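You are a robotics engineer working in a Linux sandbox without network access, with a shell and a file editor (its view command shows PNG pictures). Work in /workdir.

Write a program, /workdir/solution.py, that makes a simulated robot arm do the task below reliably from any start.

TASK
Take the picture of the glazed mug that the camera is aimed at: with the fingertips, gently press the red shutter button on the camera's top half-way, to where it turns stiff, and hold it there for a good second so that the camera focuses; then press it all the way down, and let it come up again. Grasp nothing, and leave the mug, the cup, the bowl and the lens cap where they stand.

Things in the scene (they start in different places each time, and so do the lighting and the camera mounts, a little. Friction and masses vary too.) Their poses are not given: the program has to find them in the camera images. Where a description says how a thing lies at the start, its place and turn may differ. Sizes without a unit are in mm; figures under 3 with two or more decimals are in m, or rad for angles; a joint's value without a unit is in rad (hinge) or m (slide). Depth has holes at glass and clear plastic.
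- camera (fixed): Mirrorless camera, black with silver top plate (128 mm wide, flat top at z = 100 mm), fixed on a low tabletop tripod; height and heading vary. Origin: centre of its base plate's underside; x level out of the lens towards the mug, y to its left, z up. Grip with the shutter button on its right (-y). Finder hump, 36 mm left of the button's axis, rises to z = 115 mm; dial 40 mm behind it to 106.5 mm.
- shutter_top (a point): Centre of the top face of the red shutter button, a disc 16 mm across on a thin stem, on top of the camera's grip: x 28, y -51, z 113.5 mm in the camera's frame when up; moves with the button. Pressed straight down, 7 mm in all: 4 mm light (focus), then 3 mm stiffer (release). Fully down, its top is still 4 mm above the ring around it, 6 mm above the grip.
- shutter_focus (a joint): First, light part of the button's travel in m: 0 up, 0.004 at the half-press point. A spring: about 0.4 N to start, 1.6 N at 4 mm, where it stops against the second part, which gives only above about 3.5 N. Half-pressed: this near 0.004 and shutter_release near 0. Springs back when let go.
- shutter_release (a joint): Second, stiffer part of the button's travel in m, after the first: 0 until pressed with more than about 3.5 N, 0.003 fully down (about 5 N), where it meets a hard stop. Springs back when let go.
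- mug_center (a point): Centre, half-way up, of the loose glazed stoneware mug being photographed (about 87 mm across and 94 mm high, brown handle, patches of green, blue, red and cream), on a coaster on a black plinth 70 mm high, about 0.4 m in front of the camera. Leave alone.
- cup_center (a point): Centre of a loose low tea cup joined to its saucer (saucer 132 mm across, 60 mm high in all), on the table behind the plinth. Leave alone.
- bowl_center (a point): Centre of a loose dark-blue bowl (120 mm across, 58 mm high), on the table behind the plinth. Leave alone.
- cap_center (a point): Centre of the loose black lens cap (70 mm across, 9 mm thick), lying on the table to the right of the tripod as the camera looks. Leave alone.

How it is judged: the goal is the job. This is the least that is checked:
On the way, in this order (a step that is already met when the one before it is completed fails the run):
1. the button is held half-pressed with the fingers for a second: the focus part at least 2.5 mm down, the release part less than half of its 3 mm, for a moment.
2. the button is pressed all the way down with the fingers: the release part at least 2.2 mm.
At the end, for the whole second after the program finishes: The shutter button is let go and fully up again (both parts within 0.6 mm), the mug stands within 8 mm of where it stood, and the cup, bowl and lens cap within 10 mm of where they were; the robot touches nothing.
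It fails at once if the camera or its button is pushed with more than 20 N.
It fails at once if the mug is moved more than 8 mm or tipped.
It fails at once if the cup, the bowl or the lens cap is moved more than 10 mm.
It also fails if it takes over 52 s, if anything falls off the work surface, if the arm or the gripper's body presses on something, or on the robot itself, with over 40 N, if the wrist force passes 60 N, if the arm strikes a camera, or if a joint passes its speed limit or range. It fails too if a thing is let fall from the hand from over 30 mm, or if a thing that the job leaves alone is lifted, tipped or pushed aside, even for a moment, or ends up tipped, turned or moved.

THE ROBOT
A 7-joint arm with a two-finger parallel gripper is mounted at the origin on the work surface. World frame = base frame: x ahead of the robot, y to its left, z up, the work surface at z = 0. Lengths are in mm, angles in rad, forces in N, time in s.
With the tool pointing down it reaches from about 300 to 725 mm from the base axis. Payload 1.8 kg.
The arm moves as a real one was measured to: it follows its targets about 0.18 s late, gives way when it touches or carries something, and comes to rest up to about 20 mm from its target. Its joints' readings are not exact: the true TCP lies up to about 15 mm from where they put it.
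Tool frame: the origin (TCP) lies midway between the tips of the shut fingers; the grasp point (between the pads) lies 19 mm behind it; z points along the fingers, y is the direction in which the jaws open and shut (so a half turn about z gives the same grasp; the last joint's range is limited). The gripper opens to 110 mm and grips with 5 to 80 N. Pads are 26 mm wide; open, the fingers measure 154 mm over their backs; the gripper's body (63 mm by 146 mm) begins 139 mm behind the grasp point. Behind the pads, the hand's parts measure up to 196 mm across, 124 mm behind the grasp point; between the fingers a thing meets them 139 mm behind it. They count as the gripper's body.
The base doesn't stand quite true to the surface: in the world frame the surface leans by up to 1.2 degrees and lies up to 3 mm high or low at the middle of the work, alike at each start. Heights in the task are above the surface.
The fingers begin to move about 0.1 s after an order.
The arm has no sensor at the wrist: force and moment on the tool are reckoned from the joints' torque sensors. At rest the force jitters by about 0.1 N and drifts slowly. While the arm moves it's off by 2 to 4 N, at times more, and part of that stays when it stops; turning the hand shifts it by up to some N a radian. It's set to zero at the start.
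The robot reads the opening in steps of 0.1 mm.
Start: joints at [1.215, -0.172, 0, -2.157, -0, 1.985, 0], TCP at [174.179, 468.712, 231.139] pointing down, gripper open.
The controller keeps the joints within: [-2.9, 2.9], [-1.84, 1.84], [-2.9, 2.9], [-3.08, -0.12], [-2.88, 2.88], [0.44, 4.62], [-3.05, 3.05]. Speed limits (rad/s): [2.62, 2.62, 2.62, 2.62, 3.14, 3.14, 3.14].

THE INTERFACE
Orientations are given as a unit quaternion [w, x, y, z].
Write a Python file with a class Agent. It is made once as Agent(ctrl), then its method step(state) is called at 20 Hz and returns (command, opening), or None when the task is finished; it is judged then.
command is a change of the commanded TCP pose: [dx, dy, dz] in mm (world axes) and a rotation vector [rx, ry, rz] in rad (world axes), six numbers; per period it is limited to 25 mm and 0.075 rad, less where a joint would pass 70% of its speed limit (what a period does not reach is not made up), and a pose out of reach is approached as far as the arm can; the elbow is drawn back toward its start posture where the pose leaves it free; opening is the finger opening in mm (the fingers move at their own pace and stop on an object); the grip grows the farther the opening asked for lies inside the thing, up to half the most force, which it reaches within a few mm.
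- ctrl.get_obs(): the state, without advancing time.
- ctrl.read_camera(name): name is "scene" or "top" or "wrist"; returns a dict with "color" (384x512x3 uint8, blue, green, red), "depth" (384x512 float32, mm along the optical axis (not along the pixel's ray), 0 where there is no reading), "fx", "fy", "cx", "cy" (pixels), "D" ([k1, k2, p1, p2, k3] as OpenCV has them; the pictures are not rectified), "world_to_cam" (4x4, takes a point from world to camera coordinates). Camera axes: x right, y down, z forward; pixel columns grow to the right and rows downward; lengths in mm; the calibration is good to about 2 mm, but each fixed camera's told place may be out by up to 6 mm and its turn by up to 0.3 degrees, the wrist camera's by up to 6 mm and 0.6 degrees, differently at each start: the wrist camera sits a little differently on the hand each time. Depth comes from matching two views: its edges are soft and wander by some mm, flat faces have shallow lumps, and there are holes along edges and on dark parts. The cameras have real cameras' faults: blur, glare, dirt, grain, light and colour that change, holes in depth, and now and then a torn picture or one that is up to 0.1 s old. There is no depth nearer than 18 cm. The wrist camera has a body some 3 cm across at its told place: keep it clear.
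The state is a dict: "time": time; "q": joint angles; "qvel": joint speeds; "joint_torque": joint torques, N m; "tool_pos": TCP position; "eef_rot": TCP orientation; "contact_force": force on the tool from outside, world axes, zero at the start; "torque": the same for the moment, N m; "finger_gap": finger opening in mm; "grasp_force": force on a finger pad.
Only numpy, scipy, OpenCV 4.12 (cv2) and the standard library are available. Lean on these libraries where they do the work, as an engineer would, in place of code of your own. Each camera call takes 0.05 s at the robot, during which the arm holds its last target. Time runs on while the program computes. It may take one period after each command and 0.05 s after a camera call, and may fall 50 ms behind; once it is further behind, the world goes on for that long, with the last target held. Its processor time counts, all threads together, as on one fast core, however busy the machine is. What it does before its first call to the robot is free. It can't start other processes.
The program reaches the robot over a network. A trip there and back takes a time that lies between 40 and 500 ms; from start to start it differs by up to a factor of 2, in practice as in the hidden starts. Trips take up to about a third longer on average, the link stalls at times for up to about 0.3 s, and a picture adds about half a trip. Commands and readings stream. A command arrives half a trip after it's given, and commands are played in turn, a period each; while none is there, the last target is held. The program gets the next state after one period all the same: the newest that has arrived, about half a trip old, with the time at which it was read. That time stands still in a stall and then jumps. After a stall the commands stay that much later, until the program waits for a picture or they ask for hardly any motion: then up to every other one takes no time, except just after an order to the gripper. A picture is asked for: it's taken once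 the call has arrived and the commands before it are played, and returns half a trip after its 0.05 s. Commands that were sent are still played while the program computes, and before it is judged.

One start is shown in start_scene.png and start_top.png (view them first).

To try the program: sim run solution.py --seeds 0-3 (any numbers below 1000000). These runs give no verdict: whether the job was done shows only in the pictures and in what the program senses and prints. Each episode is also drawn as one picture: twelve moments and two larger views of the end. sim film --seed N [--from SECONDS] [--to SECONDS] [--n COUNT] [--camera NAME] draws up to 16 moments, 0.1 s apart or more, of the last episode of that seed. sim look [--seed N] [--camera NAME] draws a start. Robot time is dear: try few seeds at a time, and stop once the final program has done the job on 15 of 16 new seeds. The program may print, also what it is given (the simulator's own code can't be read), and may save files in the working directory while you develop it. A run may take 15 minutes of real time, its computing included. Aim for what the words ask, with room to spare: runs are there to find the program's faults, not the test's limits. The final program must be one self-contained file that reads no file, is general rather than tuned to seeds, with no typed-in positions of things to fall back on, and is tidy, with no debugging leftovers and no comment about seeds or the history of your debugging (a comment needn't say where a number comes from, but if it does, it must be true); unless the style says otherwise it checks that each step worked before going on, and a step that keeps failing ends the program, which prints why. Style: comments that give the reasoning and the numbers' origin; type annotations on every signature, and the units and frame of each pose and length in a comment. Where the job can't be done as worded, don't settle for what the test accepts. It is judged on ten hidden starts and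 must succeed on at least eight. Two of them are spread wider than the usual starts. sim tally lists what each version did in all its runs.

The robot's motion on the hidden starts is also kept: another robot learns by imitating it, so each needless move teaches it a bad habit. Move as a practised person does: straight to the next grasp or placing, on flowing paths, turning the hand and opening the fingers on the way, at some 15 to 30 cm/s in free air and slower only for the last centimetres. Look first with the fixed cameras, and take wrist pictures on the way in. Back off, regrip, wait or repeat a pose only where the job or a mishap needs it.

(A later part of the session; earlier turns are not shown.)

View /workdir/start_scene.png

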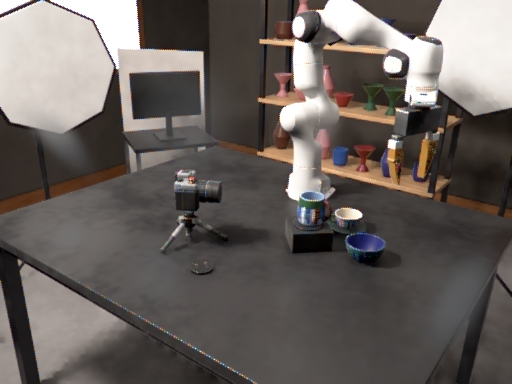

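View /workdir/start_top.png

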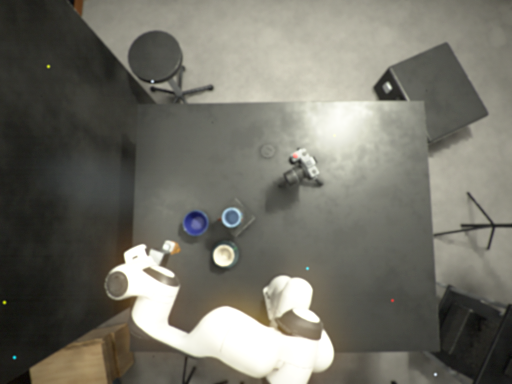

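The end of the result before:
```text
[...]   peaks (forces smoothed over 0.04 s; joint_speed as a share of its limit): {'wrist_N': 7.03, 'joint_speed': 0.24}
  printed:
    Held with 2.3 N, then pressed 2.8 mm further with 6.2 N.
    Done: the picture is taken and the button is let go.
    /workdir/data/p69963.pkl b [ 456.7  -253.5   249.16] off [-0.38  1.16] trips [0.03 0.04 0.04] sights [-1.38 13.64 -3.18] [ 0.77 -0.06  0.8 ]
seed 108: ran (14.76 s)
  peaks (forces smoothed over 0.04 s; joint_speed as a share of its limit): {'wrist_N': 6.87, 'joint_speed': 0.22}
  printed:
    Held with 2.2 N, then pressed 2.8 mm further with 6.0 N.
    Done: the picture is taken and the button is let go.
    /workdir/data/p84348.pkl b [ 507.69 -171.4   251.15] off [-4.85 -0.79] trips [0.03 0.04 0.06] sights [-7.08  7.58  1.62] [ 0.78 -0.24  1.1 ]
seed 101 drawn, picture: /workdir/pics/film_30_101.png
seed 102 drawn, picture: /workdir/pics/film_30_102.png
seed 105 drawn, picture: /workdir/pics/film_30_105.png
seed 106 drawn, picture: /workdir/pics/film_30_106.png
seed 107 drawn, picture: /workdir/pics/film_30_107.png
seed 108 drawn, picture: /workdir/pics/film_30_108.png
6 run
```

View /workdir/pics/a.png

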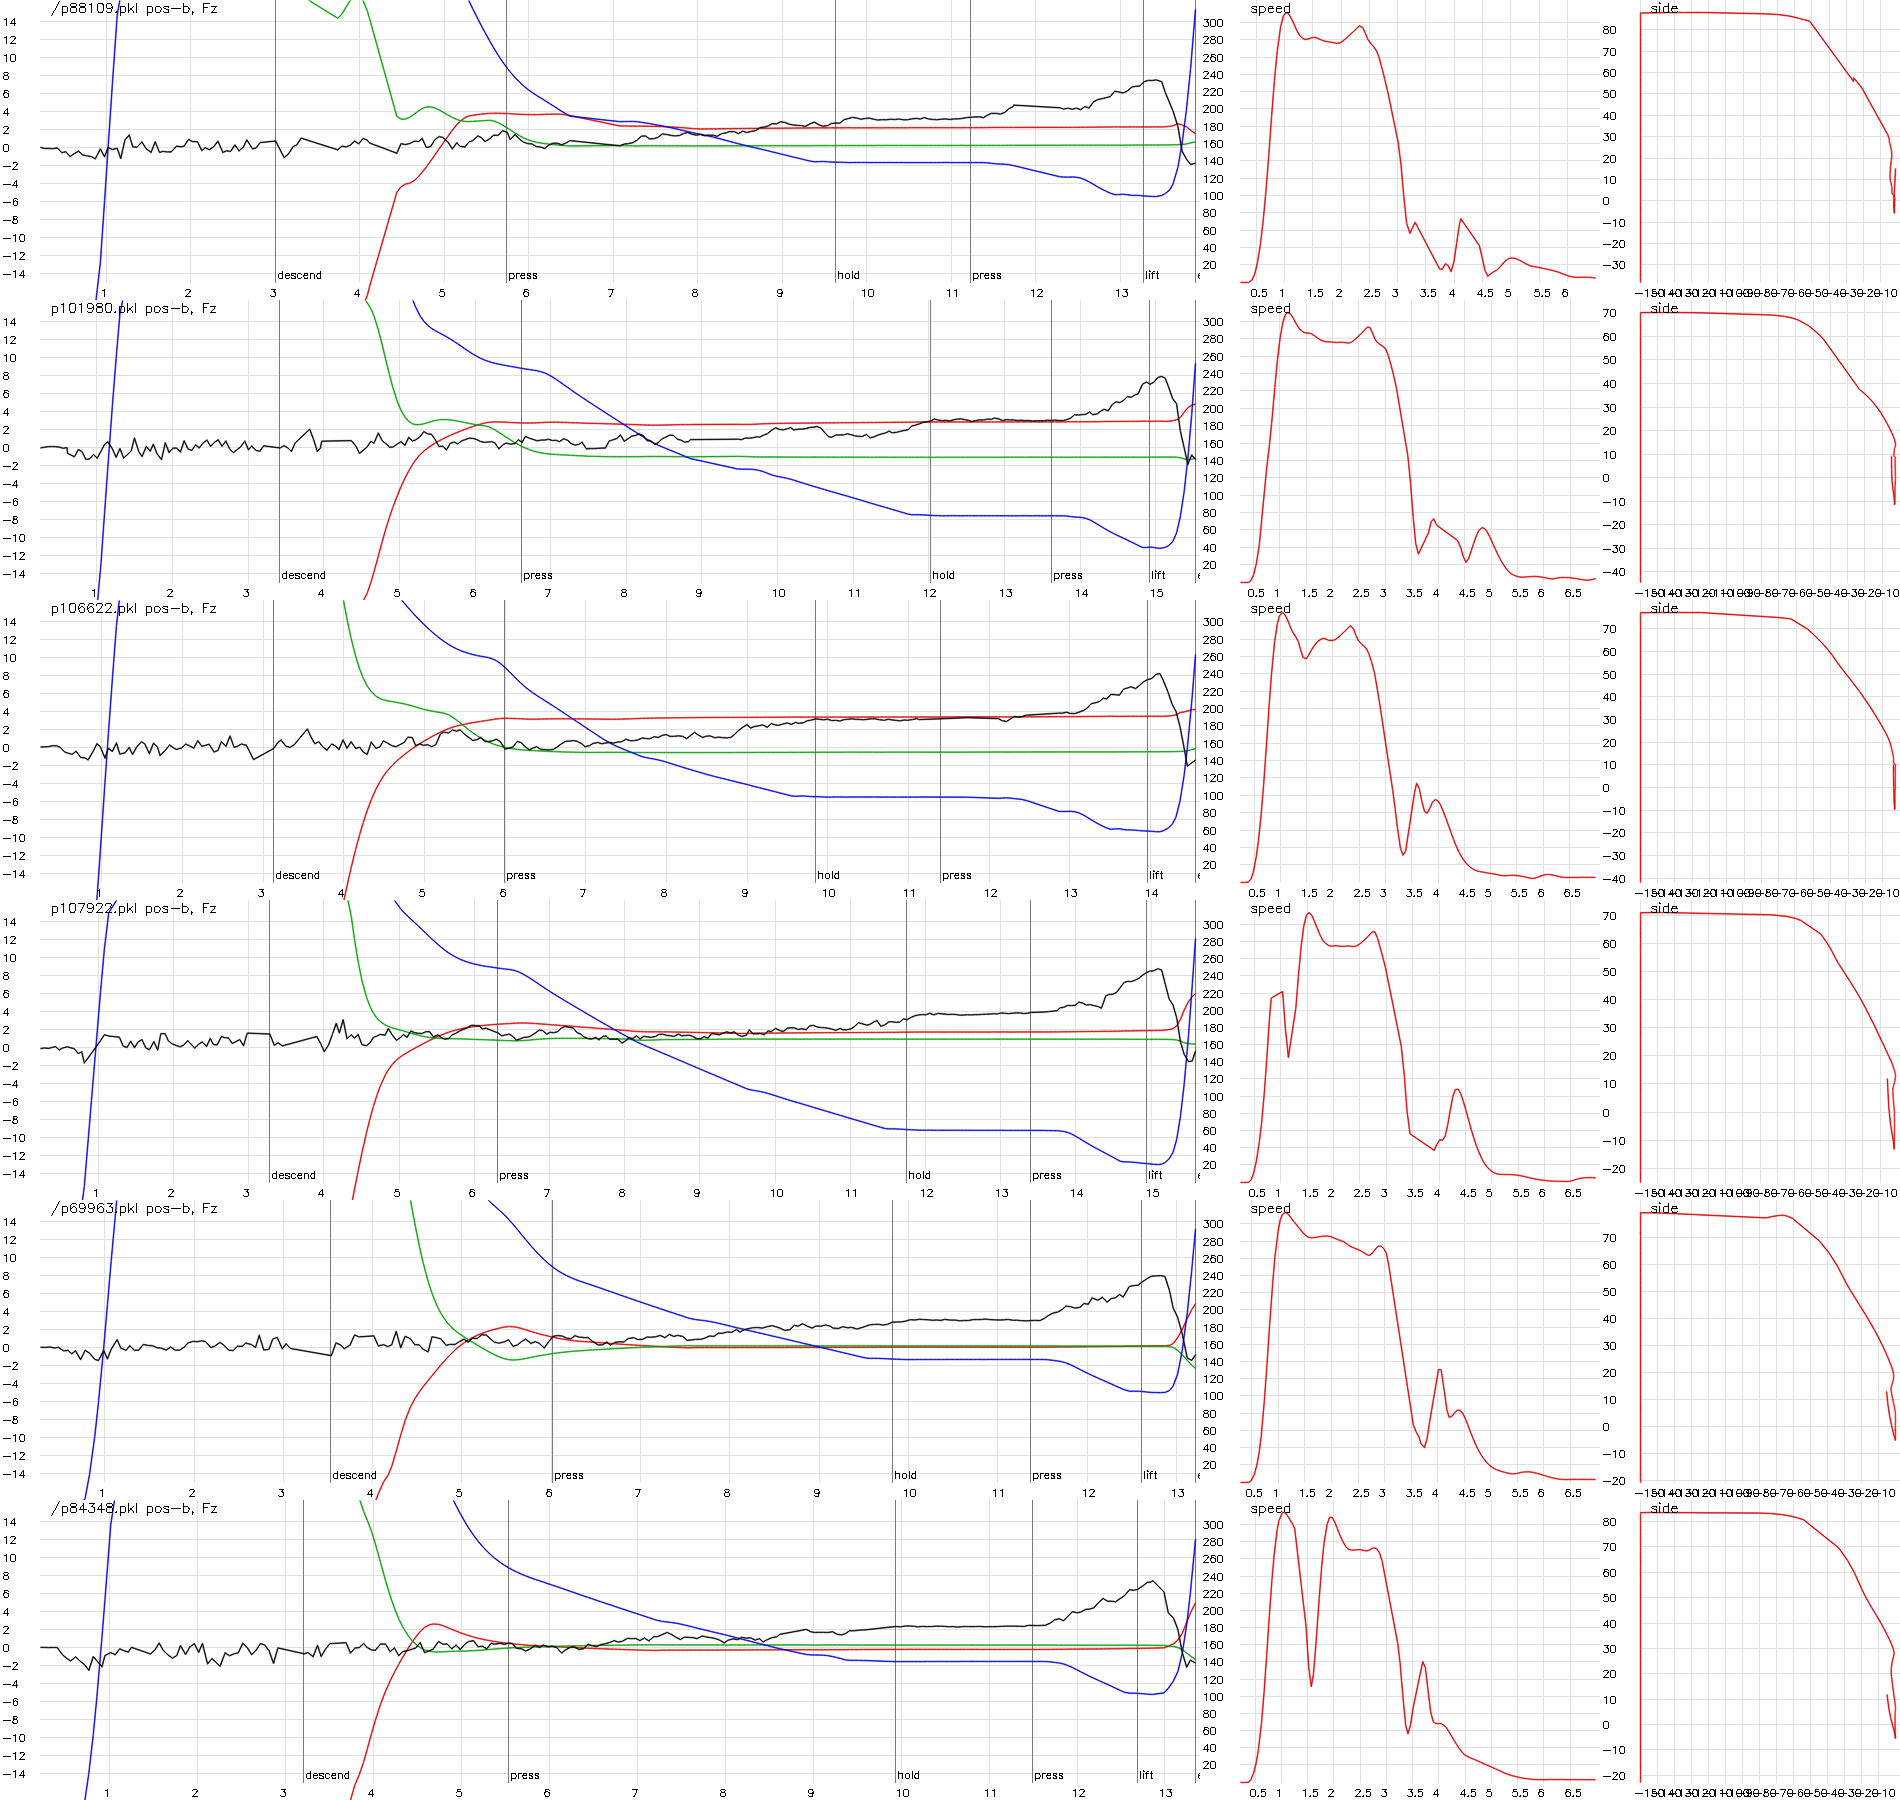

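```bash
cd /workdir; cat solution.py; awk 'length>110' solution.py; sim tally
```

```text
"""Take a photograph: half-press the shutter, hold it, press it through, let go.

The overhead camera finds the tripod camera by its shape, and the wrist camera finds
the red button on the way in. The shut fingertips then creep down on to it. The force
reading of a moving arm wanders by about 1 N, too much for the 1.6 to 3.5 N window of
the half-press. But the arm is soft (about 0.6 N/mm in trial presses) and its position
reading is smooth, so the stiff point is felt as the place where the fingertips stop
following their target. The force only has to agree.

Lengths are in mm, angles in rad, forces in N and times in s. Positions are in the
world frame unless a comment names another.
"""

from collections.abc import Generator
from typing import Any

import cv2
import numpy as np
from scipy import ndimage
from scipy.interpolate import BPoly
from scipy.spatial.transform import Rotation

Frame = dict[str, Any]  # one camera reading
State = dict[str, Any]  # one robot reading
Command = tuple[np.ndarray, float]  # pose change (mm, rad; world axes), opening (mm)
Motion = Generator[Command, None, None]

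UP = np.array([0.0, 0.0, 1.0])

# From the descriptions of the task and the robot.
PERIOD = 0.05  # s
ARM_LAG = 0.18  # s
PAD_WIDTH = 26.0  # mm, along tool x
BUTTON_DIAMETER = 16.0  # mm
RELEASE_STROKE = 3.0  # mm

# The button's place from the centroid of the camera's overhead outline, mm: along the
# line from top plate to lens, to that line's left, and above the outline's 90th
# percentile of height. Read off overhead pictures; good to about 10 mm.
BUTTON_FROM_OUTLINE = (-17.5, -54.5, 3.0)

# The way in. Shut fingers hide what is close below them, so the wrist camera looks
# while the hand is still short of the button.
LOOK_SHORT = 50.0  # mm short of the button at the first wrist picture
LOOK_HEIGHT = 85.0  # mm above it then
CHECK_HEIGHT = 58.0  # mm above it at the second picture
CREEP_HEIGHT = 8.0  # mm above it; covers the wrist camera's 6 mm of mounting error
LIFT = 60.0  # mm; pressing leaves the target about 15 mm below the fingertips
CRUISE_SPEED = 280.0  # mm/s
LOOK_SPEED = 130.0  # mm/s
ACCELERATION = 600.0  # mm/s^2
STEER_RATE = 2.8  # 1/s; above SINK_RATE, so the hand is lined up before it is down
SINK_RATE = 1.7  # 1/s
AIM_TOLERANCE = (9.0, 4.5)  # mm along tool x (the tips' long edge) and tool y

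# The press. In trial presses, for each FEEL_TRAVEL of the fingertips the target moved
# about 0.3 mm on either spring, up to 1 mm at first touch, and 1.8 mm against a stop.
FEEL_TRAVEL = 0.2  # mm
STIFF_TRAVEL = 1.1  # mm
OVERRUN = 1.0  # mm still under way when told to stop: a third of the stiff stretch
HALF_FORCES = (1.0, 3.3)  # N: least to believe a stop, and enough to stop regardless
FULL_FORCES = (6.0, 9.0)  # N: the same; the button bottoms at 5 and must stay under 20
MID_FORCE = 2.6  # N, midway between the light spring's 1.6 and the stiff one's 3.5
FULL_SPEED = 8.0  # mm/s
PRESS_REACH = 40.0  # mm of target travel before a press gives up; it takes about 20
BUMP_FORCE = 8.0  # N; twice the error of the reading in free motion
SETTLE_TIME = 0.45  # s for the hand to come to rest
FOCUS_TIME = 1.1  # s of holding after that: a good second

ATTEMPTS = 3  # at about 15 s each they fit into the 52 s allowed
PICTURES = 4  # per look; a torn or stale picture is only occasional


class StepFailed(Exception):
    """A step did not work; the message says how."""


def unproject(frame: Frame, pixels: np.ndarray, depths: np.ndarray) -> np.ndarray:
    """World points (n x 3, mm) of pixels (n x 2: column, row) at depths (n, mm)."""
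    matrix = np.array([[frame["fx"], 0, frame["cx"]], [0, frame["fy"], frame["cy"]], [0, 0, 1]])
    rays = cv2.undistortPoints(pixels.astype(float).reshape(-1, 1, 2), matrix, np.asarray(frame["D"]))
    points = np.c_[rays[:, 0], np.ones(len(rays))] * depths[:, None]  # camera frame, mm
    to_world = np.linalg.inv(frame["world_to_cam"])
    return points @ to_world[:3, :3].T + to_world[:3, 3]


def point_map(frame: Frame) -> np.ndarray:
    """The world point (mm) of every pixel, rows x columns x 3; meaningless at depth 0."""
    depth = frame["depth"]
    rows, columns = np.indices(depth.shape)
    return unproject(frame, np.c_[columns.ravel(), rows.ravel()], depth.ravel()).reshape(*depth.shape, 3)


def tool_rotation(state: State) -> Rotation:
    """The measured rotation from the tool frame to the world frame."""
    return Rotation.from_quat(np.roll(state["eef_rot"], -1))


def find_button_from_above(frame: Frame, tcp: np.ndarray) -> np.ndarray | None:
    """Rough place of the button's top (world, mm), with the hand at tcp (world, mm).

    Glare can wash out the button's few pixels, so only depth is used: the camera is
    the one tall thing of its size on the table, and its lens shows its heading.
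    """
    points = point_map(frame)
    xy, z = points[..., :2], points[..., 2]
    # Depth is smeared across edges; a step of 25 mm within 3 pixels marks them.
    sound = cv2.morphologyEx(frame["depth"], cv2.MORPH_GRADIENT, np.ones((3, 3))) < 25
    seen = frame["depth"] > 0
    # The arm stands over the line from its base to the hand, which is 196 mm across.
    along_arm = np.clip(xy @ tcp[:2] / (tcp[:2] @ tcp[:2]), 0, 1)
    off_arm = np.linalg.norm(xy - along_arm[..., None] * tcp[:2], axis=2) > 130
    radius = np.linalg.norm(xy, axis=2)
    # Above the tripod's legs, and within a generous margin of the arm's reach.
    labels, count = ndimage.label(seen & off_arm & (radius > 220) & (radius < 880) & (z > 120) & (z < 420))
    blobs = [points[(labels == label) & sound] for label in range(1, count + 1)]
    for blob in sorted(blobs, key=len, reverse=True):
        if len(blob) < 150:  # the camera covers about 400 pixels, the mug's rim under 50
            break
        top = np.percentile(blob[:, 2], 90)
        blob = blob[blob[:, 2] > top - 60]
        centre = blob[:, :2].mean(axis=0)
        # The lens's upper side lies 25 mm or so below the top plate.
        plate, lens = blob[blob[:, 2] > top - 15, :2], blob[blob[:, 2] < top - 20, :2]
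        if len(lens) < 40 or np.linalg.norm(blob[:, :2] - centre, axis=1).max() > 130:
            continue
        ahead = np.median(lens, axis=0) - np.median(plate, axis=0)
        ahead = np.append(ahead / np.linalg.norm(ahead), 0)
        return np.append(centre, top) + np.c_[ahead, np.cross(UP, ahead), UP] @ BUTTON_FROM_OUTLINE
    return None


def find_fingertips(frame: Frame, state: State) -> np.ndarray | None:
    """Where the wrist camera sees the TCP (tool frame, mm); fingers open, arm at rest.

    This is the camera's mounting error, which shifts the button by as much. The part
    along tool z stays zero: the tips fade out in depth, and touch finds the height.
    """
    points = point_map(frame)[frame["depth"] > 0]
    points = tool_rotation(state).inv().apply(points - state["tool_pos"])  # tool frame, mm
    pads = points[np.all(np.abs(points - (0, 0, -30)) < (30, 90, 15), axis=1)]
    one, other = pads[pads[:, 1] > 0, 1], pads[pads[:, 1] < 0, 1]
    if min(len(one), len(other)) < 100:
        return None
    # Points pile up on the pads' inner faces and on the side facing the camera;
    # these percentiles fall inside the piles.
    y = (np.percentile(one, 25) + np.percentile(other, 75)) / 2
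    x = np.percentile(pads[:, 0], 80) - PAD_WIDTH / 2
    # The mount's 6 mm and 0.6 degrees and the calibration's 2 mm stay under 12 mm.
    return np.array([x, y, 0.0]) if max(abs(x), abs(y)) < 12 else None


def find_button_close_up(frame: Frame, guess: np.ndarray) -> np.ndarray | None:
    """Centre (world, mm) of the red disc of the button's size near guess (world, mm).

    Light and colour vary, so the disc, some 20 pixels across, only has to be redder
    than what lies around it.
    """
    blue, green, red = cv2.split(frame["color"].astype(np.float32))
    redness = cv2.GaussianBlur(red - (green + blue) / 2, (0, 0), 1.2)
    middle, around = cv2.blur(redness, (11, 11)), cv2.blur(redness, (41, 41))
    contrast = middle - around
    # The fingers are orange. They end 235 mm from the lens and mostly have no depth.
    contrast[cv2.medianBlur(frame["depth"], 5) < 245] = 0
    for _ in range(10):  # best first; the mug, lens flares and finger edges are rivals
        peak = np.unravel_index(contrast.argmax(), contrast.shape)
        if contrast[peak] < 4:  # no more than grain
            break
        window = cv2.circle(np.zeros(contrast.shape, np.uint8), (int(peak[1]), int(peak[0])), 18, 1, -1) > 0
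        labels, _ = ndimage.label(window & (redness > (middle[peak] + around[peak]) / 2))
        contrast[window] = 0
        patch = (window & (labels == labels[peak])).astype(np.uint8)
        # Depth is soft at the disc's rim, so only its middle counts.
        depths = frame["depth"][(cv2.erode(patch, np.ones((7, 7))) > 0) & (frame["depth"] > 0)]
        if len(depths) < 5:
            continue
        depth = np.median(depths)
        pixels = cv2.findNonZero(patch)[:, 0]
        centre = unproject(frame, pixels.mean(axis=0), np.array([depth]))[0]
        # A disc's diameter is four standard deviations, along either principal axis.
        diameters = 4 * np.sqrt(np.linalg.eigvalsh(np.cov(pixels.T))) * depth / frame["fx"]  # mm
        # The guess is surer in height than across, where it depends on the heading.
        near = np.all(np.abs(centre - guess) < (120, 120, 40))
        if near and np.all(np.abs(diameters - BUTTON_DIAMETER) < 4):
            return centre
    return None


def pressing_rotation(button: np.ndarray) -> Rotation:
    """Tool-to-world rotation for pressing at button (world, mm).

    The hand turns with the base, which keeps the wrist camera on the outside, facing
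    the way in. Beyond 650 mm the fingers lean outward a little, so that the elbow
    stays bent and the arm stays soft.
    """
    lean = np.clip((np.linalg.norm(button[:2]) - 650) / 500, 0, 0.25)  # rad
    return Rotation.from_euler("ZYX", [np.arctan2(button[1], button[0]), -lean, np.pi])


class Agent:
    """Plays the job as a generator that yields one command per period."""

    def __init__(self, ctrl: Any) -> None:
        self.ctrl = ctrl
        self.state: State = ctrl.get_obs()
        self.target = np.array(self.state["tool_pos"], float)  # commanded TCP; world, mm
        self.rotation = tool_rotation(self.state)  # commanded; tool to world
        self.sent = [np.r_[self.state["time"], self.target]]  # rows of time (s), target
        self.track: list[tuple[float, float]] = []  # readings of time (s), TCP z (world, mm)
        self.forces: list[float] = []  # upward force readings, N
        self.trips: list[float] = []  # measured round trips of the link, s
        self.stalled = False  # whether the link is stalled now
        self.late = False  # whether a stall has left the commands playing late
        self.delay = ARM_LAG  # s from giving a command to reading its effect
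        self.mount_error = np.zeros(3)  # of the wrist camera; tool frame, mm
        self.button = np.full(3, np.nan)  # centre of its top when up; world, mm
        self.job = self.run()

    def step(self, state: State) -> Command | None:
        """Return this period's command, or None when the job is over."""
        self.stalled = bool(self.track) and state["time"] <= self.track[-1][0]
        self.late = self.late or self.stalled
        self.state = state
        self.track.append((state["time"], state["tool_pos"][2]))
        self.forces.append(float(state["contact_force"][2]))
        return next(self.job, None)

    # The job

    def run(self) -> Motion:
        """Do the whole job; after a mishap, lift the hand and aim afresh."""
        try:
            self.survey()
        except StepFailed as failure:
            print(f"Stopped: {failure}.")
            return
        for attempt in range(1, ATTEMPTS + 1):
            try:
                yield from self.fly_in()
                yield from self.home_in()
                yield from self.take_photograph()
            except StepFailed as failure:
                print(f"Attempt {attempt} failed: {failure}.")
                yield from self.lift()
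                continue
            yield from self.lift()
            if self.height() > CREEP_HEIGHT:
                print("Done: the picture is taken and the button is let go.")
            else:
                print("Stopped: the picture is taken, but the hand did not come clear.")
            return
        print(f"Stopped after {ATTEMPTS} failed attempts.")

    def survey(self) -> None:
        """Before moving: find the camera, calibrate the wrist camera, time the link."""
        button = mount_error = None
        for _ in range(PICTURES):
            if button is None:
                button = find_button_from_above(self.picture("top"), self.state["tool_pos"])
            if mount_error is None:
                mount_error = find_fingertips(self.picture("wrist"), self.state)
        if button is None:
            raise StepFailed("no camera on a tripod is seen from above")
        if mount_error is None:
            raise StepFailed("the wrist camera does not see the fingers")
        self.button, self.mount_error = button, mount_error

    def fly_in(self) -> Motion:
        """Sweep to the look point, rising early and turning the hand on the way."""
        start, start_rotation = self.target.copy(), self.rotation
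        turn = (pressing_rotation(self.button) * start_rotation.inv()).as_rotvec()  # world, rad
        # Arrive along the line of flight; from close by, come from the base's side,
        # where the fingers do not hide the button.
        course = (self.button - start)[:2]
        if np.linalg.norm(course) < 2 * LOOK_SHORT:
            course = self.button[:2]
        end = self.button + np.append(-LOOK_SHORT * course / np.linalg.norm(course), LOOK_HEIGHT)
        controls = np.linspace(start, end, 4)
        controls[1:, 2] = end[2]
        path = BPoly(controls[:, None], [0, 1])  # a cubic Bezier curve; world, mm
        knots = np.linspace(0, 1, 100)
        arc = np.r_[0, np.cumsum(np.linalg.norm(np.diff(path(knots), axis=0), axis=1))]  # mm
        covered = speed = 0.0
        while covered < arc[-1]:
            braking = np.sqrt(LOOK_SPEED**2 + ACCELERATION * (arc[-1] - covered))  # at half rate
            speed = min(speed + ACCELERATION * PERIOD, CRUISE_SPEED, braking)
            covered += speed * PERIOD
            share = np.interp(covered, arc, knots)
            rotation = Rotation.from_rotvec(turn * share**2 * (3 - 2 * share)) * start_rotation
            yield self.move(path(share) - self.target, rotation)

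    def home_in(self) -> Motion:
        """Curve down to just above the button, sighting it twice on the way."""
        self.button = self.sight_button()
        yield from self.descend(CHECK_HEIGHT)
        # A stale or torn picture misplaces the button, so two in a row must agree.
        for _ in range(PICTURES):
            earlier, self.button = self.button, self.sight_button()
            if np.linalg.norm(self.button - earlier) < 3:
                break
        else:
            raise StepFailed("the wrist pictures disagree on where the button is")
        yield from self.descend(CREEP_HEIGHT)

    def take_photograph(self) -> Motion:
        """Press to the stiff point, hold there, then press to the hard stop."""
        # The last second was slow, free and downward: the force's error is as it will be.
        zero = float(np.mean(self.forces[-20:]))
        yield from self.half_press(zero)
        yield from self.hold(FOCUS_TIME)
        half_height, half_force = self.height(), self.force() - zero
        yield from self.press(FULL_SPEED, zero, FULL_FORCES)
        full_force = self.force() - zero
        # Exactly the release stroke must have been left: that proves the hold was at the
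        # stiff point and the press at the bottom. Against a stop, trial presses showed
        # the reading to give a further 0.18 mm per N.
        stroke = half_height - self.height() - 0.18 * (full_force - half_force)
        print(f"Held with {half_force:.1f} N, then pressed {stroke:.1f} mm further with {full_force:.1f} N.")
        if abs(stroke - RELEASE_STROKE) > 0.8:
            raise StepFailed(f"that is not the release stroke of {RELEASE_STROKE:.0f} mm")

    def half_press(self, zero: float) -> Motion:
        """Come to rest at the stiff point; zero (N) is the force reading in free air."""
        for _ in range(ATTEMPTS):
            yield from self.press(self.creep_speed(), zero, HALF_FORCES)
            stopped_at = self.height()
            yield from self.hold(SETTLE_TIME)
            # The stop takes up nearly all the overrun, while the light spring gives way
            # to two thirds of it: then it was only joint friction, and the press goes on.
            if stopped_at - self.height() < OVERRUN / 3 or self.force() - zero > MID_FORCE:
                break
        else:
            raise StepFailed("the button did not turn stiff")
        miss = self.rotation.inv().apply(self.state["tool_pos"] - self.button)[:2]  # tool frame, mm
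        if np.any(np.abs(miss) > AIM_TOLERANCE):
            raise StepFailed(f"the fingertips came down {np.linalg.norm(miss):.0f} mm off centre")

    # Motions

    def descend(self, height: float) -> Motion:
        """Steer over the button while sinking to height (mm above it), slowing to a creep."""
        zero = self.force()
        velocity = (self.sent[-1] - self.sent[-2])[1:] / PERIOD  # world, mm/s
        deadline = self.state["time"] + 6  # s; it takes about 2
        while (above := self.bound_for()[2] - self.button[2]) > height:
            if self.force() - zero > BUMP_FORCE or self.state["time"] > deadline:
                raise StepFailed("the hand was held up on the way down")
            sink = self.creep_speed() + SINK_RATE * (above - CREEP_HEIGHT)
            change = self.steering() - sink * UP - velocity
            velocity = velocity + change / max(1, np.linalg.norm(change) / (ACCELERATION * PERIOD))
            yield self.move(velocity * PERIOD)
            if above < CHECK_HEIGHT:
                yield from self.wait_for_link()

    def press(self, speed: float, zero: float, forces: tuple[float, float]) -> Motion:
        """Sink at speed (mm/s) until the button turns stiff; forces (N) count from zero."""
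        least, most = forces
        lowest = self.target[2] - PRESS_REACH
        while (force := self.force() - zero) < most and not (force > least and self.feels_stiff()):
            if self.target[2] < lowest:
                raise StepFailed("the fingertips did not meet the button")
            # Steering eases off and ends 2 mm early, so as not to drag on the button.
            sideways = self.steering() / 2 if self.height() > 2 else np.zeros(3)
            yield self.move((sideways - speed * UP) * PERIOD)
            yield from self.wait_for_link()

    def lift(self) -> Motion:
        """Draw the fingers smoothly back along their own line."""
        way = self.rotation.apply([0, 0, -LIFT])  # world, mm
        for share in np.diff((1 - np.cos(np.linspace(0, np.pi, 13))) / 2):
            yield self.move(way * share)
        for _ in range(round(1 / PERIOD)):  # a stalled link shows the lift late
            if self.height() > CREEP_HEIGHT:
                break
            yield self.move(np.zeros(3))

    def hold(self, duration: float) -> Motion:
        """Keep the target for duration (s) by the robot's clock."""
        end = self.state["time"] + duration
        while self.state["time"] < end:
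            yield self.move(np.zeros(3))

    def wait_for_link(self) -> Motion:
        """Do not move blind while the link stalls, and get back in step afterwards."""
        while self.stalled:
            yield self.move(np.zeros(3))
        if self.late:  # late commands would feel like a stiff button; a picture waits them out
            self.picture("wrist")

    def move(self, shift: np.ndarray, rotation: Rotation | None = None) -> Command:
        """Shift the target (world, mm) and turn it to rotation (tool to world), fingers shut."""
        turn = np.zeros(3)
        if rotation is not None:
            turn = (rotation * self.rotation.inv()).as_rotvec()
            self.rotation = rotation
        self.target = self.target + shift
        self.sent.append(np.r_[self.state["time"], self.target])
        return np.r_[shift, turn], 0.0

    # Senses

    def picture(self, name: str) -> Frame:
        """Read a camera, and time the link by it."""
        asked = self.ctrl.get_obs()["time"]
        frame = self.ctrl.read_camera(name)
        self.state = self.ctrl.get_obs()
        if not self.late:
            # A picture takes a period and one and a half trips; the median ignores stalls.
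            self.trips.append((self.state["time"] - asked - PERIOD) / 1.5)
            self.delay = ARM_LAG + PERIOD + float(np.clip(np.median(self.trips), 0.04, 0.5))
        self.late = False
        return frame

    def sight_button(self) -> np.ndarray:
        """The TCP reading (world, mm) at which the fingertips will touch the button."""
        for _ in range(PICTURES):
            button = find_button_close_up(self.picture("wrist"), self.button)
            if button is not None:
                return button - self.rotation.apply(self.mount_error)
        raise StepFailed("the wrist camera does not see the button")

    def height(self) -> float:
        """Height of the TCP above the button's top when up, mm."""
        return float(self.state["tool_pos"][2] - self.button[2])

    def force(self) -> float:
        """Upward force on the tool over the last 0.2 s, N."""
        return float(np.mean(self.forces[-4:]))

    def creep_speed(self) -> float:
        """The speed (mm/s) from which the hand still stops within the stiff stretch."""
        return OVERRUN / self.delay

    def bound_for(self) -> np.ndarray:
        """Where the TCP will be (world, mm) once the commands under way have acted."""
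        sent = np.array(self.sent)
        acted = [np.interp(self.state["time"] - self.delay, sent[:, 0], axis) for axis in sent[:, 1:].T]
        return self.state["tool_pos"] + self.target - acted

    def steering(self) -> np.ndarray:
        """Level velocity (world, mm/s) that points the fingers at the start of the creep."""
        gap = self.button + CREEP_HEIGHT * UP - self.bound_for()
        fingers = self.rotation.apply(UP)
        return STEER_RATE * np.append(gap[:2] + fingers[:2] * min(gap[2], 0), 0)

    def feels_stiff(self) -> bool:
        """Whether the fingertips' last FEEL_TRAVEL downward took STIFF_TRAVEL of the target's."""
        sent, track = np.array(self.sent), np.array(self.track[::-1])
        now, z = track[0]
        then = np.interp(z + FEEL_TRAVEL, np.maximum.accumulate(track[:, 1]), track[:, 0])
        before, after = np.interp(np.array([then, now]) - self.delay, sent[:, 0], sent[:, 3])
        return bool(before - after > STIFF_TRAVEL)
version 1, dev/grab.py: 2 runs, on seeds 0-1; peak wrist force 0 N, highest fall 0 mm, largest shift of a thing to be left alone 0 mm
version 2, dev/grab.py: 10 runs, on seeds 2-11; peak wrist force 0 N, highest fall 0 mm, largest shift of a thing to be left alone 0 mm
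version 3, dev/probe.py: 3 runs, on seeds 0-2; peak wrist force 12 N, highest fall 0 mm, largest shift of a thing to be left alone 0 mm
version 4, dev/logged.py: 3 runs, on seeds 3,9,11; peak wrist force 8 N, highest fall 0 mm, largest shift of a thing to be left alone 0 mm
version 5, dev/faulty.py: 1 runs, on seeds 5; peak wrist force 11 N, highest fall 0 mm, largest shift of a thing to be left alone 0 mm
version 6, dev/logged.py: 5 runs, on seeds 100-104; peak wrist force 8 N, highest fall 0 mm, largest shift of a thing to be left alone 0 mm
version 7, dev/logged.py: 6 runs, on seeds 101-102,105-108; peak wrist force 8 N, highest fall 0 mm, largest shift of a thing to be left alone 0 mm
The program as it stands hasn't run.
```

```bash
cd /workdir; python3 - <<'E'
s=open('/workdir/solution.py').read()
def rep(x,y):
    global s
    assert s.count(x)==1,x
    s=s.replace(x,y)
rep("Read off overhead pictures; good to about 10 mm.","Read off overhead pictures; it only has to bring the button\n# into the wrist camera's view.")
rep("the force's error is as it will be.","its mean force is the best zero.")
rep("Exactly the release stroke must have been left: that proves the hold was at the","Just the release stroke must have been left: that shows the hold was at the")
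open('/workdir/solution.py','w').write(s)
E
sim run solution.py --seeds 200-207
```

```text
seed 200: ran (14.58 s, 0.15 s of it while the program computed)
  peaks (forces smoothed over 0.04 s; joint_speed as a share of its limit): {'wrist_N': 6.92, 'joint_speed': 0.24}
  printed:
    Held with 3.1 N, then pressed 3.1 mm further with 6.2 N.
    Done: the picture is taken and the button is let go.
seed 201: ran (15.77 s)
  peaks (forces smoothed over 0.04 s; joint_speed as a share of its limit): {'wrist_N': 7.08, 'joint_speed': 0.21}
  printed:
    Held with 2.8 N, then pressed 2.9 mm further with 6.2 N.
    Done: the picture is taken and the button is let go.
seed 202: ran (15.48 s, 0.05 s of it while the program computed)
  peaks (forces smoothed over 0.04 s; joint_speed as a share of its limit): {'wrist_N': 6.27, 'joint_speed': 0.23}
  printed:
    Held with 3.1 N, then pressed 3.0 mm further with 6.1 N.
    Done: the picture is taken and the button is let go.
seed 203: ran (14.01 s, 0.16 s of it while the program computed)
  peaks (forces smoothed over 0.04 s; joint_speed as a share of its limit): {'wrist_N': 7.61, 'joint_speed': 0.19}
  printed:
    Held with 3.1 N, then pressed 3.1 mm further with 6.2 N.
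    Done: the picture is taken and the button is let go.
seed 204: ran (15.77 s, 0.07 s of it while the program computed)
  peaks (forces smoothed over 0.04 s; joint_speed as a share of its limit): {'wrist_N': 7.5, 'joint_speed': 0.19}
  printed:
    Held with 3.0 N, then pressed 3.0 mm further with 6.1 N.
    Done: the picture is taken and the button is let go.
seed 205: ran (17.47 s, 0.06 s of it while the program computed)
  peaks (forces smoothed over 0.04 s; joint_speed as a share of its limit): {'wrist_N': 6.37, 'joint_speed': 0.24}
  printed:
    Held with 1.8 N, then pressed 2.8 mm further with 6.0 N.
    Done: the picture is taken and the button is let go.
seed 206: ran (15.24 s, 0.11 s of it while the program computed)
  peaks (forces smoothed over 0.04 s; joint_speed as a share of its limit): {'wrist_N': 6.15, 'joint_speed': 0.24}
  printed:
    Held with 2.1 N, then pressed 2.8 mm further with 6.0 N.
    Done: the picture is taken and the button is let go.
seed 207: ran (14.89 s, 0.05 s of it while the program computed)
  peaks (forces smoothed over 0.04 s; joint_speed as a share of its limit): {'wrist_N': 6.9, 'joint_speed': 0.17}
  printed:
    Held with 3.3 N, then pressed 2.9 mm further with 6.6 N.
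    Done: the picture is taken and the button is let go.
seed 200 drawn, picture: /workdir/pics/film_38_200.png
seed 201 drawn, picture: /workdir/pics/film_38_201.png
seed 202 drawn, picture: /workdir/pics/film_38_202.png
seed 203 drawn, picture: /workdir/pics/film_38_203.png
seed 204 drawn, picture: /workdir/pics/film_38_204.png
seed 205 drawn, picture: /workdir/pics/film_38_205.png
seed 206 drawn, picture: /workdir/pics/film_38_206.png
seed 207 drawn, picture: /workdir/pics/film_38_207.png
8 run
```

View /workdir/pics/film_38_205.png

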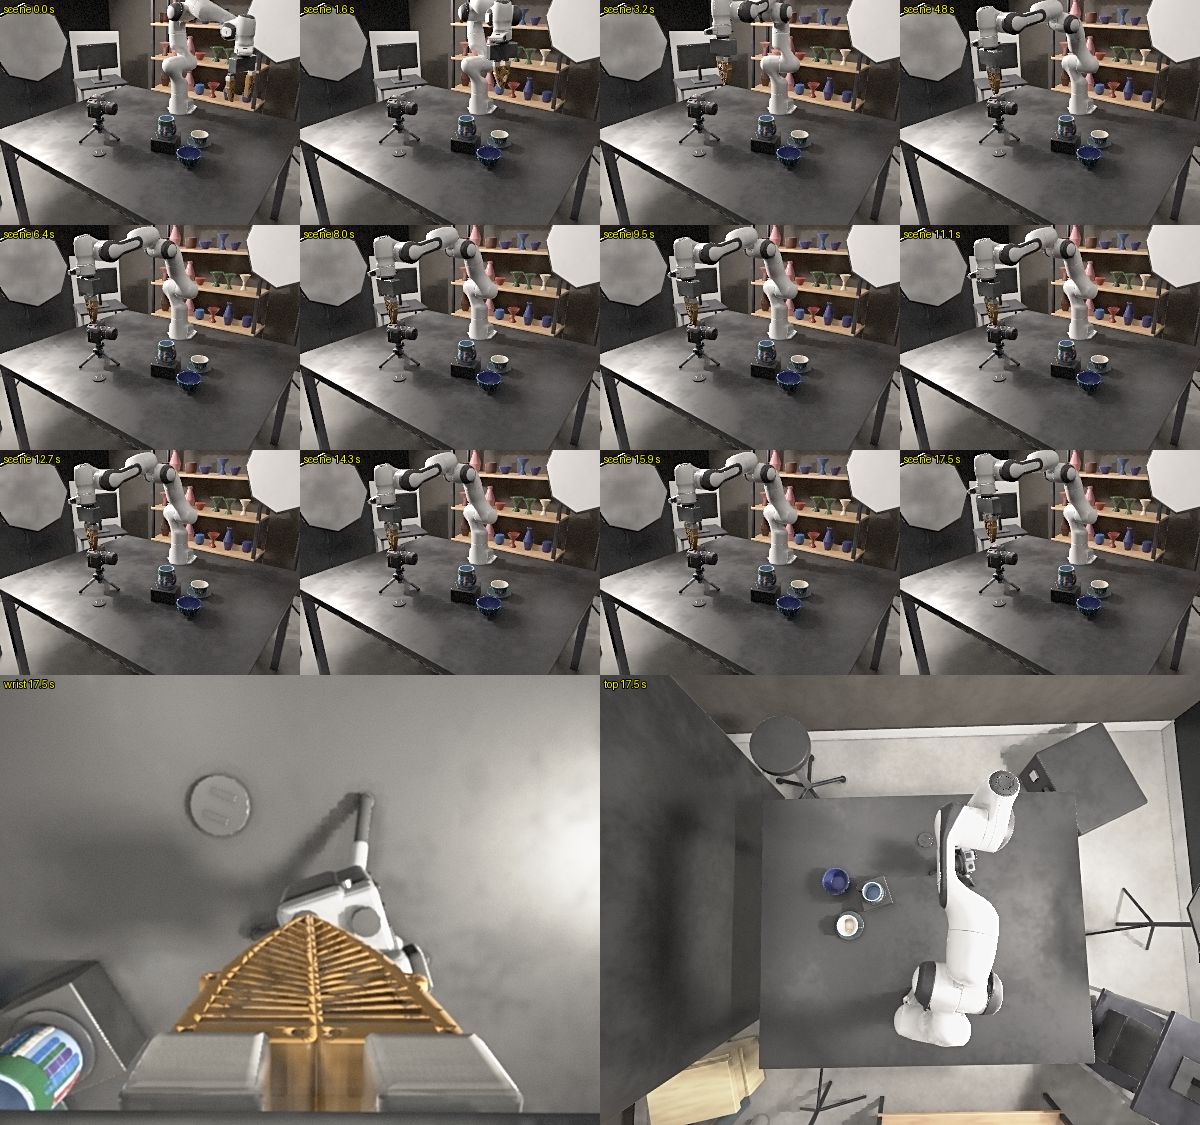

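```bash
cd /workdir; sim tally | tail -3; if ls pics/film_*_208.png >/dev/null 2>&1; then echo "already run"; else sim run solution.py --seeds 208-215; sim tally | tail -3; fi
```

```text
version 6, dev/logged.py: 5 runs, on seeds 100-104; peak wrist force 8 N, highest fall 0 mm, largest shift of a thing to be left alone 0 mm
version 7, dev/logged.py: 6 runs, on seeds 101-102,105-108; peak wrist force 8 N, highest fall 0 mm, largest shift of a thing to be left alone 0 mm
version 8, solution.py as it stands: 8 runs, on seeds 200-207; peak wrist force 8 N, highest fall 0 mm, largest shift of a thing to be left alone 0 mm
seed 208: ran (17.62 s, 0.05 s of it while the program computed)
  peaks (forces smoothed over 0.04 s; joint_speed as a share of its limit): {'wrist_N': 6.33, 'joint_speed': 0.21}
  printed:
    Held with 3.0 N, then pressed 3.0 mm further with 6.1 N.
    Done: the picture is taken and the button is let go.
seed 209: ran (18.57 s, 0.05 s of it while the program computed)
  peaks (forces smoothed over 0.04 s; joint_speed as a share of its limit): {'wrist_N': 7.64, 'joint_speed': 0.25}
  printed:
    Held with 3.3 N, then pressed 3.3 mm further with 6.0 N.
    Done: the picture is taken and the button is let go.
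seed 210: ran (16.52 s, 0.1 s of it while the program computed)
  peaks (forces smoothed over 0.04 s; joint_speed as a share of its limit): {'wrist_N': 7.27, 'joint_speed': 0.22}
  printed:
    Held with 2.2 N, then pressed 2.9 mm further with 6.2 N.
    Done: the picture is taken and the button is let go.
seed 211: ran (16.86 s, 0.1 s of it while the program computed)
  peaks (forces smoothed over 0.04 s; joint_speed as a share of its limit): {'wrist_N': 6.03, 'joint_speed': 0.23}
  printed:
    Held with 2.4 N, then pressed 2.8 mm further with 6.4 N.
    Done: the picture is taken and the button is let go.
seed 212: ran (16.34 s)
  peaks (forces smoothed over 0.04 s; joint_speed as a share of its limit): {'wrist_N': 6.44, 'joint_speed': 0.21}
  printed:
    Held with 2.8 N, then pressed 3.0 mm further with 6.1 N.
    Done: the picture is taken and the button is let go.
seed 213: ran (16.45 s, 0.11 s of it while the program computed)
  peaks (forces smoothed over 0.04 s; joint_speed as a share of its limit): {'wrist_N': 7.73, 'joint_speed': 0.18}
  printed:
    Held with 2.8 N, then pressed 3.1 mm further with 6.2 N.
    Done: the picture is taken and the button is let go.
seed 214: ran (16.52 s, 0.05 s of it while the program computed)
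  peaks (forces smoothed over 0.04 s; joint_speed as a share of its limit): {'wrist_N': 6.55, 'joint_speed': 0.18}
  printed:
    Held with 1.9 N, then pressed 2.7 mm further with 6.3 N.
    Done: the picture is taken and the button is let go.
seed 215: ran (16.15 s)
  peaks (forces smoothed over 0.04 s; joint_speed as a share of its limit): {'wrist_N': 6.35, 'joint_speed': 0.21}
  printed:
    Held with 2.7 N, then pressed 2.8 mm further with 6.0 N.
    Done: the picture is taken and the button is let go.
seed 208 drawn, picture: /workdir/pics/film_46_208.png
seed 209 drawn, picture: /workdir/pics/film_46_209.png
seed 210 drawn, picture: /workdir/pics/film_46_210.png
seed 211 drawn, picture: /workdir/pics/film_46_211.png
seed 212 drawn, picture: /workdir/pics/film_46_212.png
seed 213 drawn, picture: /workdir/pics/film_46_213.png
seed 214 drawn, picture: /workdir/pics/film_46_214.png
seed 215 drawn, picture: /workdir/pics/film_46_215.png
8 run
version 6, dev/logged.py: 5 runs, on seeds 100-104; peak wrist force 8 N, highest fall 0 mm, largest shift of a thing to be left alone 0 mm
version 7, dev/logged.py: 6 runs, on seeds 101-102,105-108; peak wrist force 8 N, highest fall 0 mm, largest shift of a thing to be left alone 0 mm
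version 8, solution.py as it stands: 16 runs, on seeds 200-215; peak wrist force 8 N, highest fall 0 mm, largest shift of a thing to be left alone 0 mm
```

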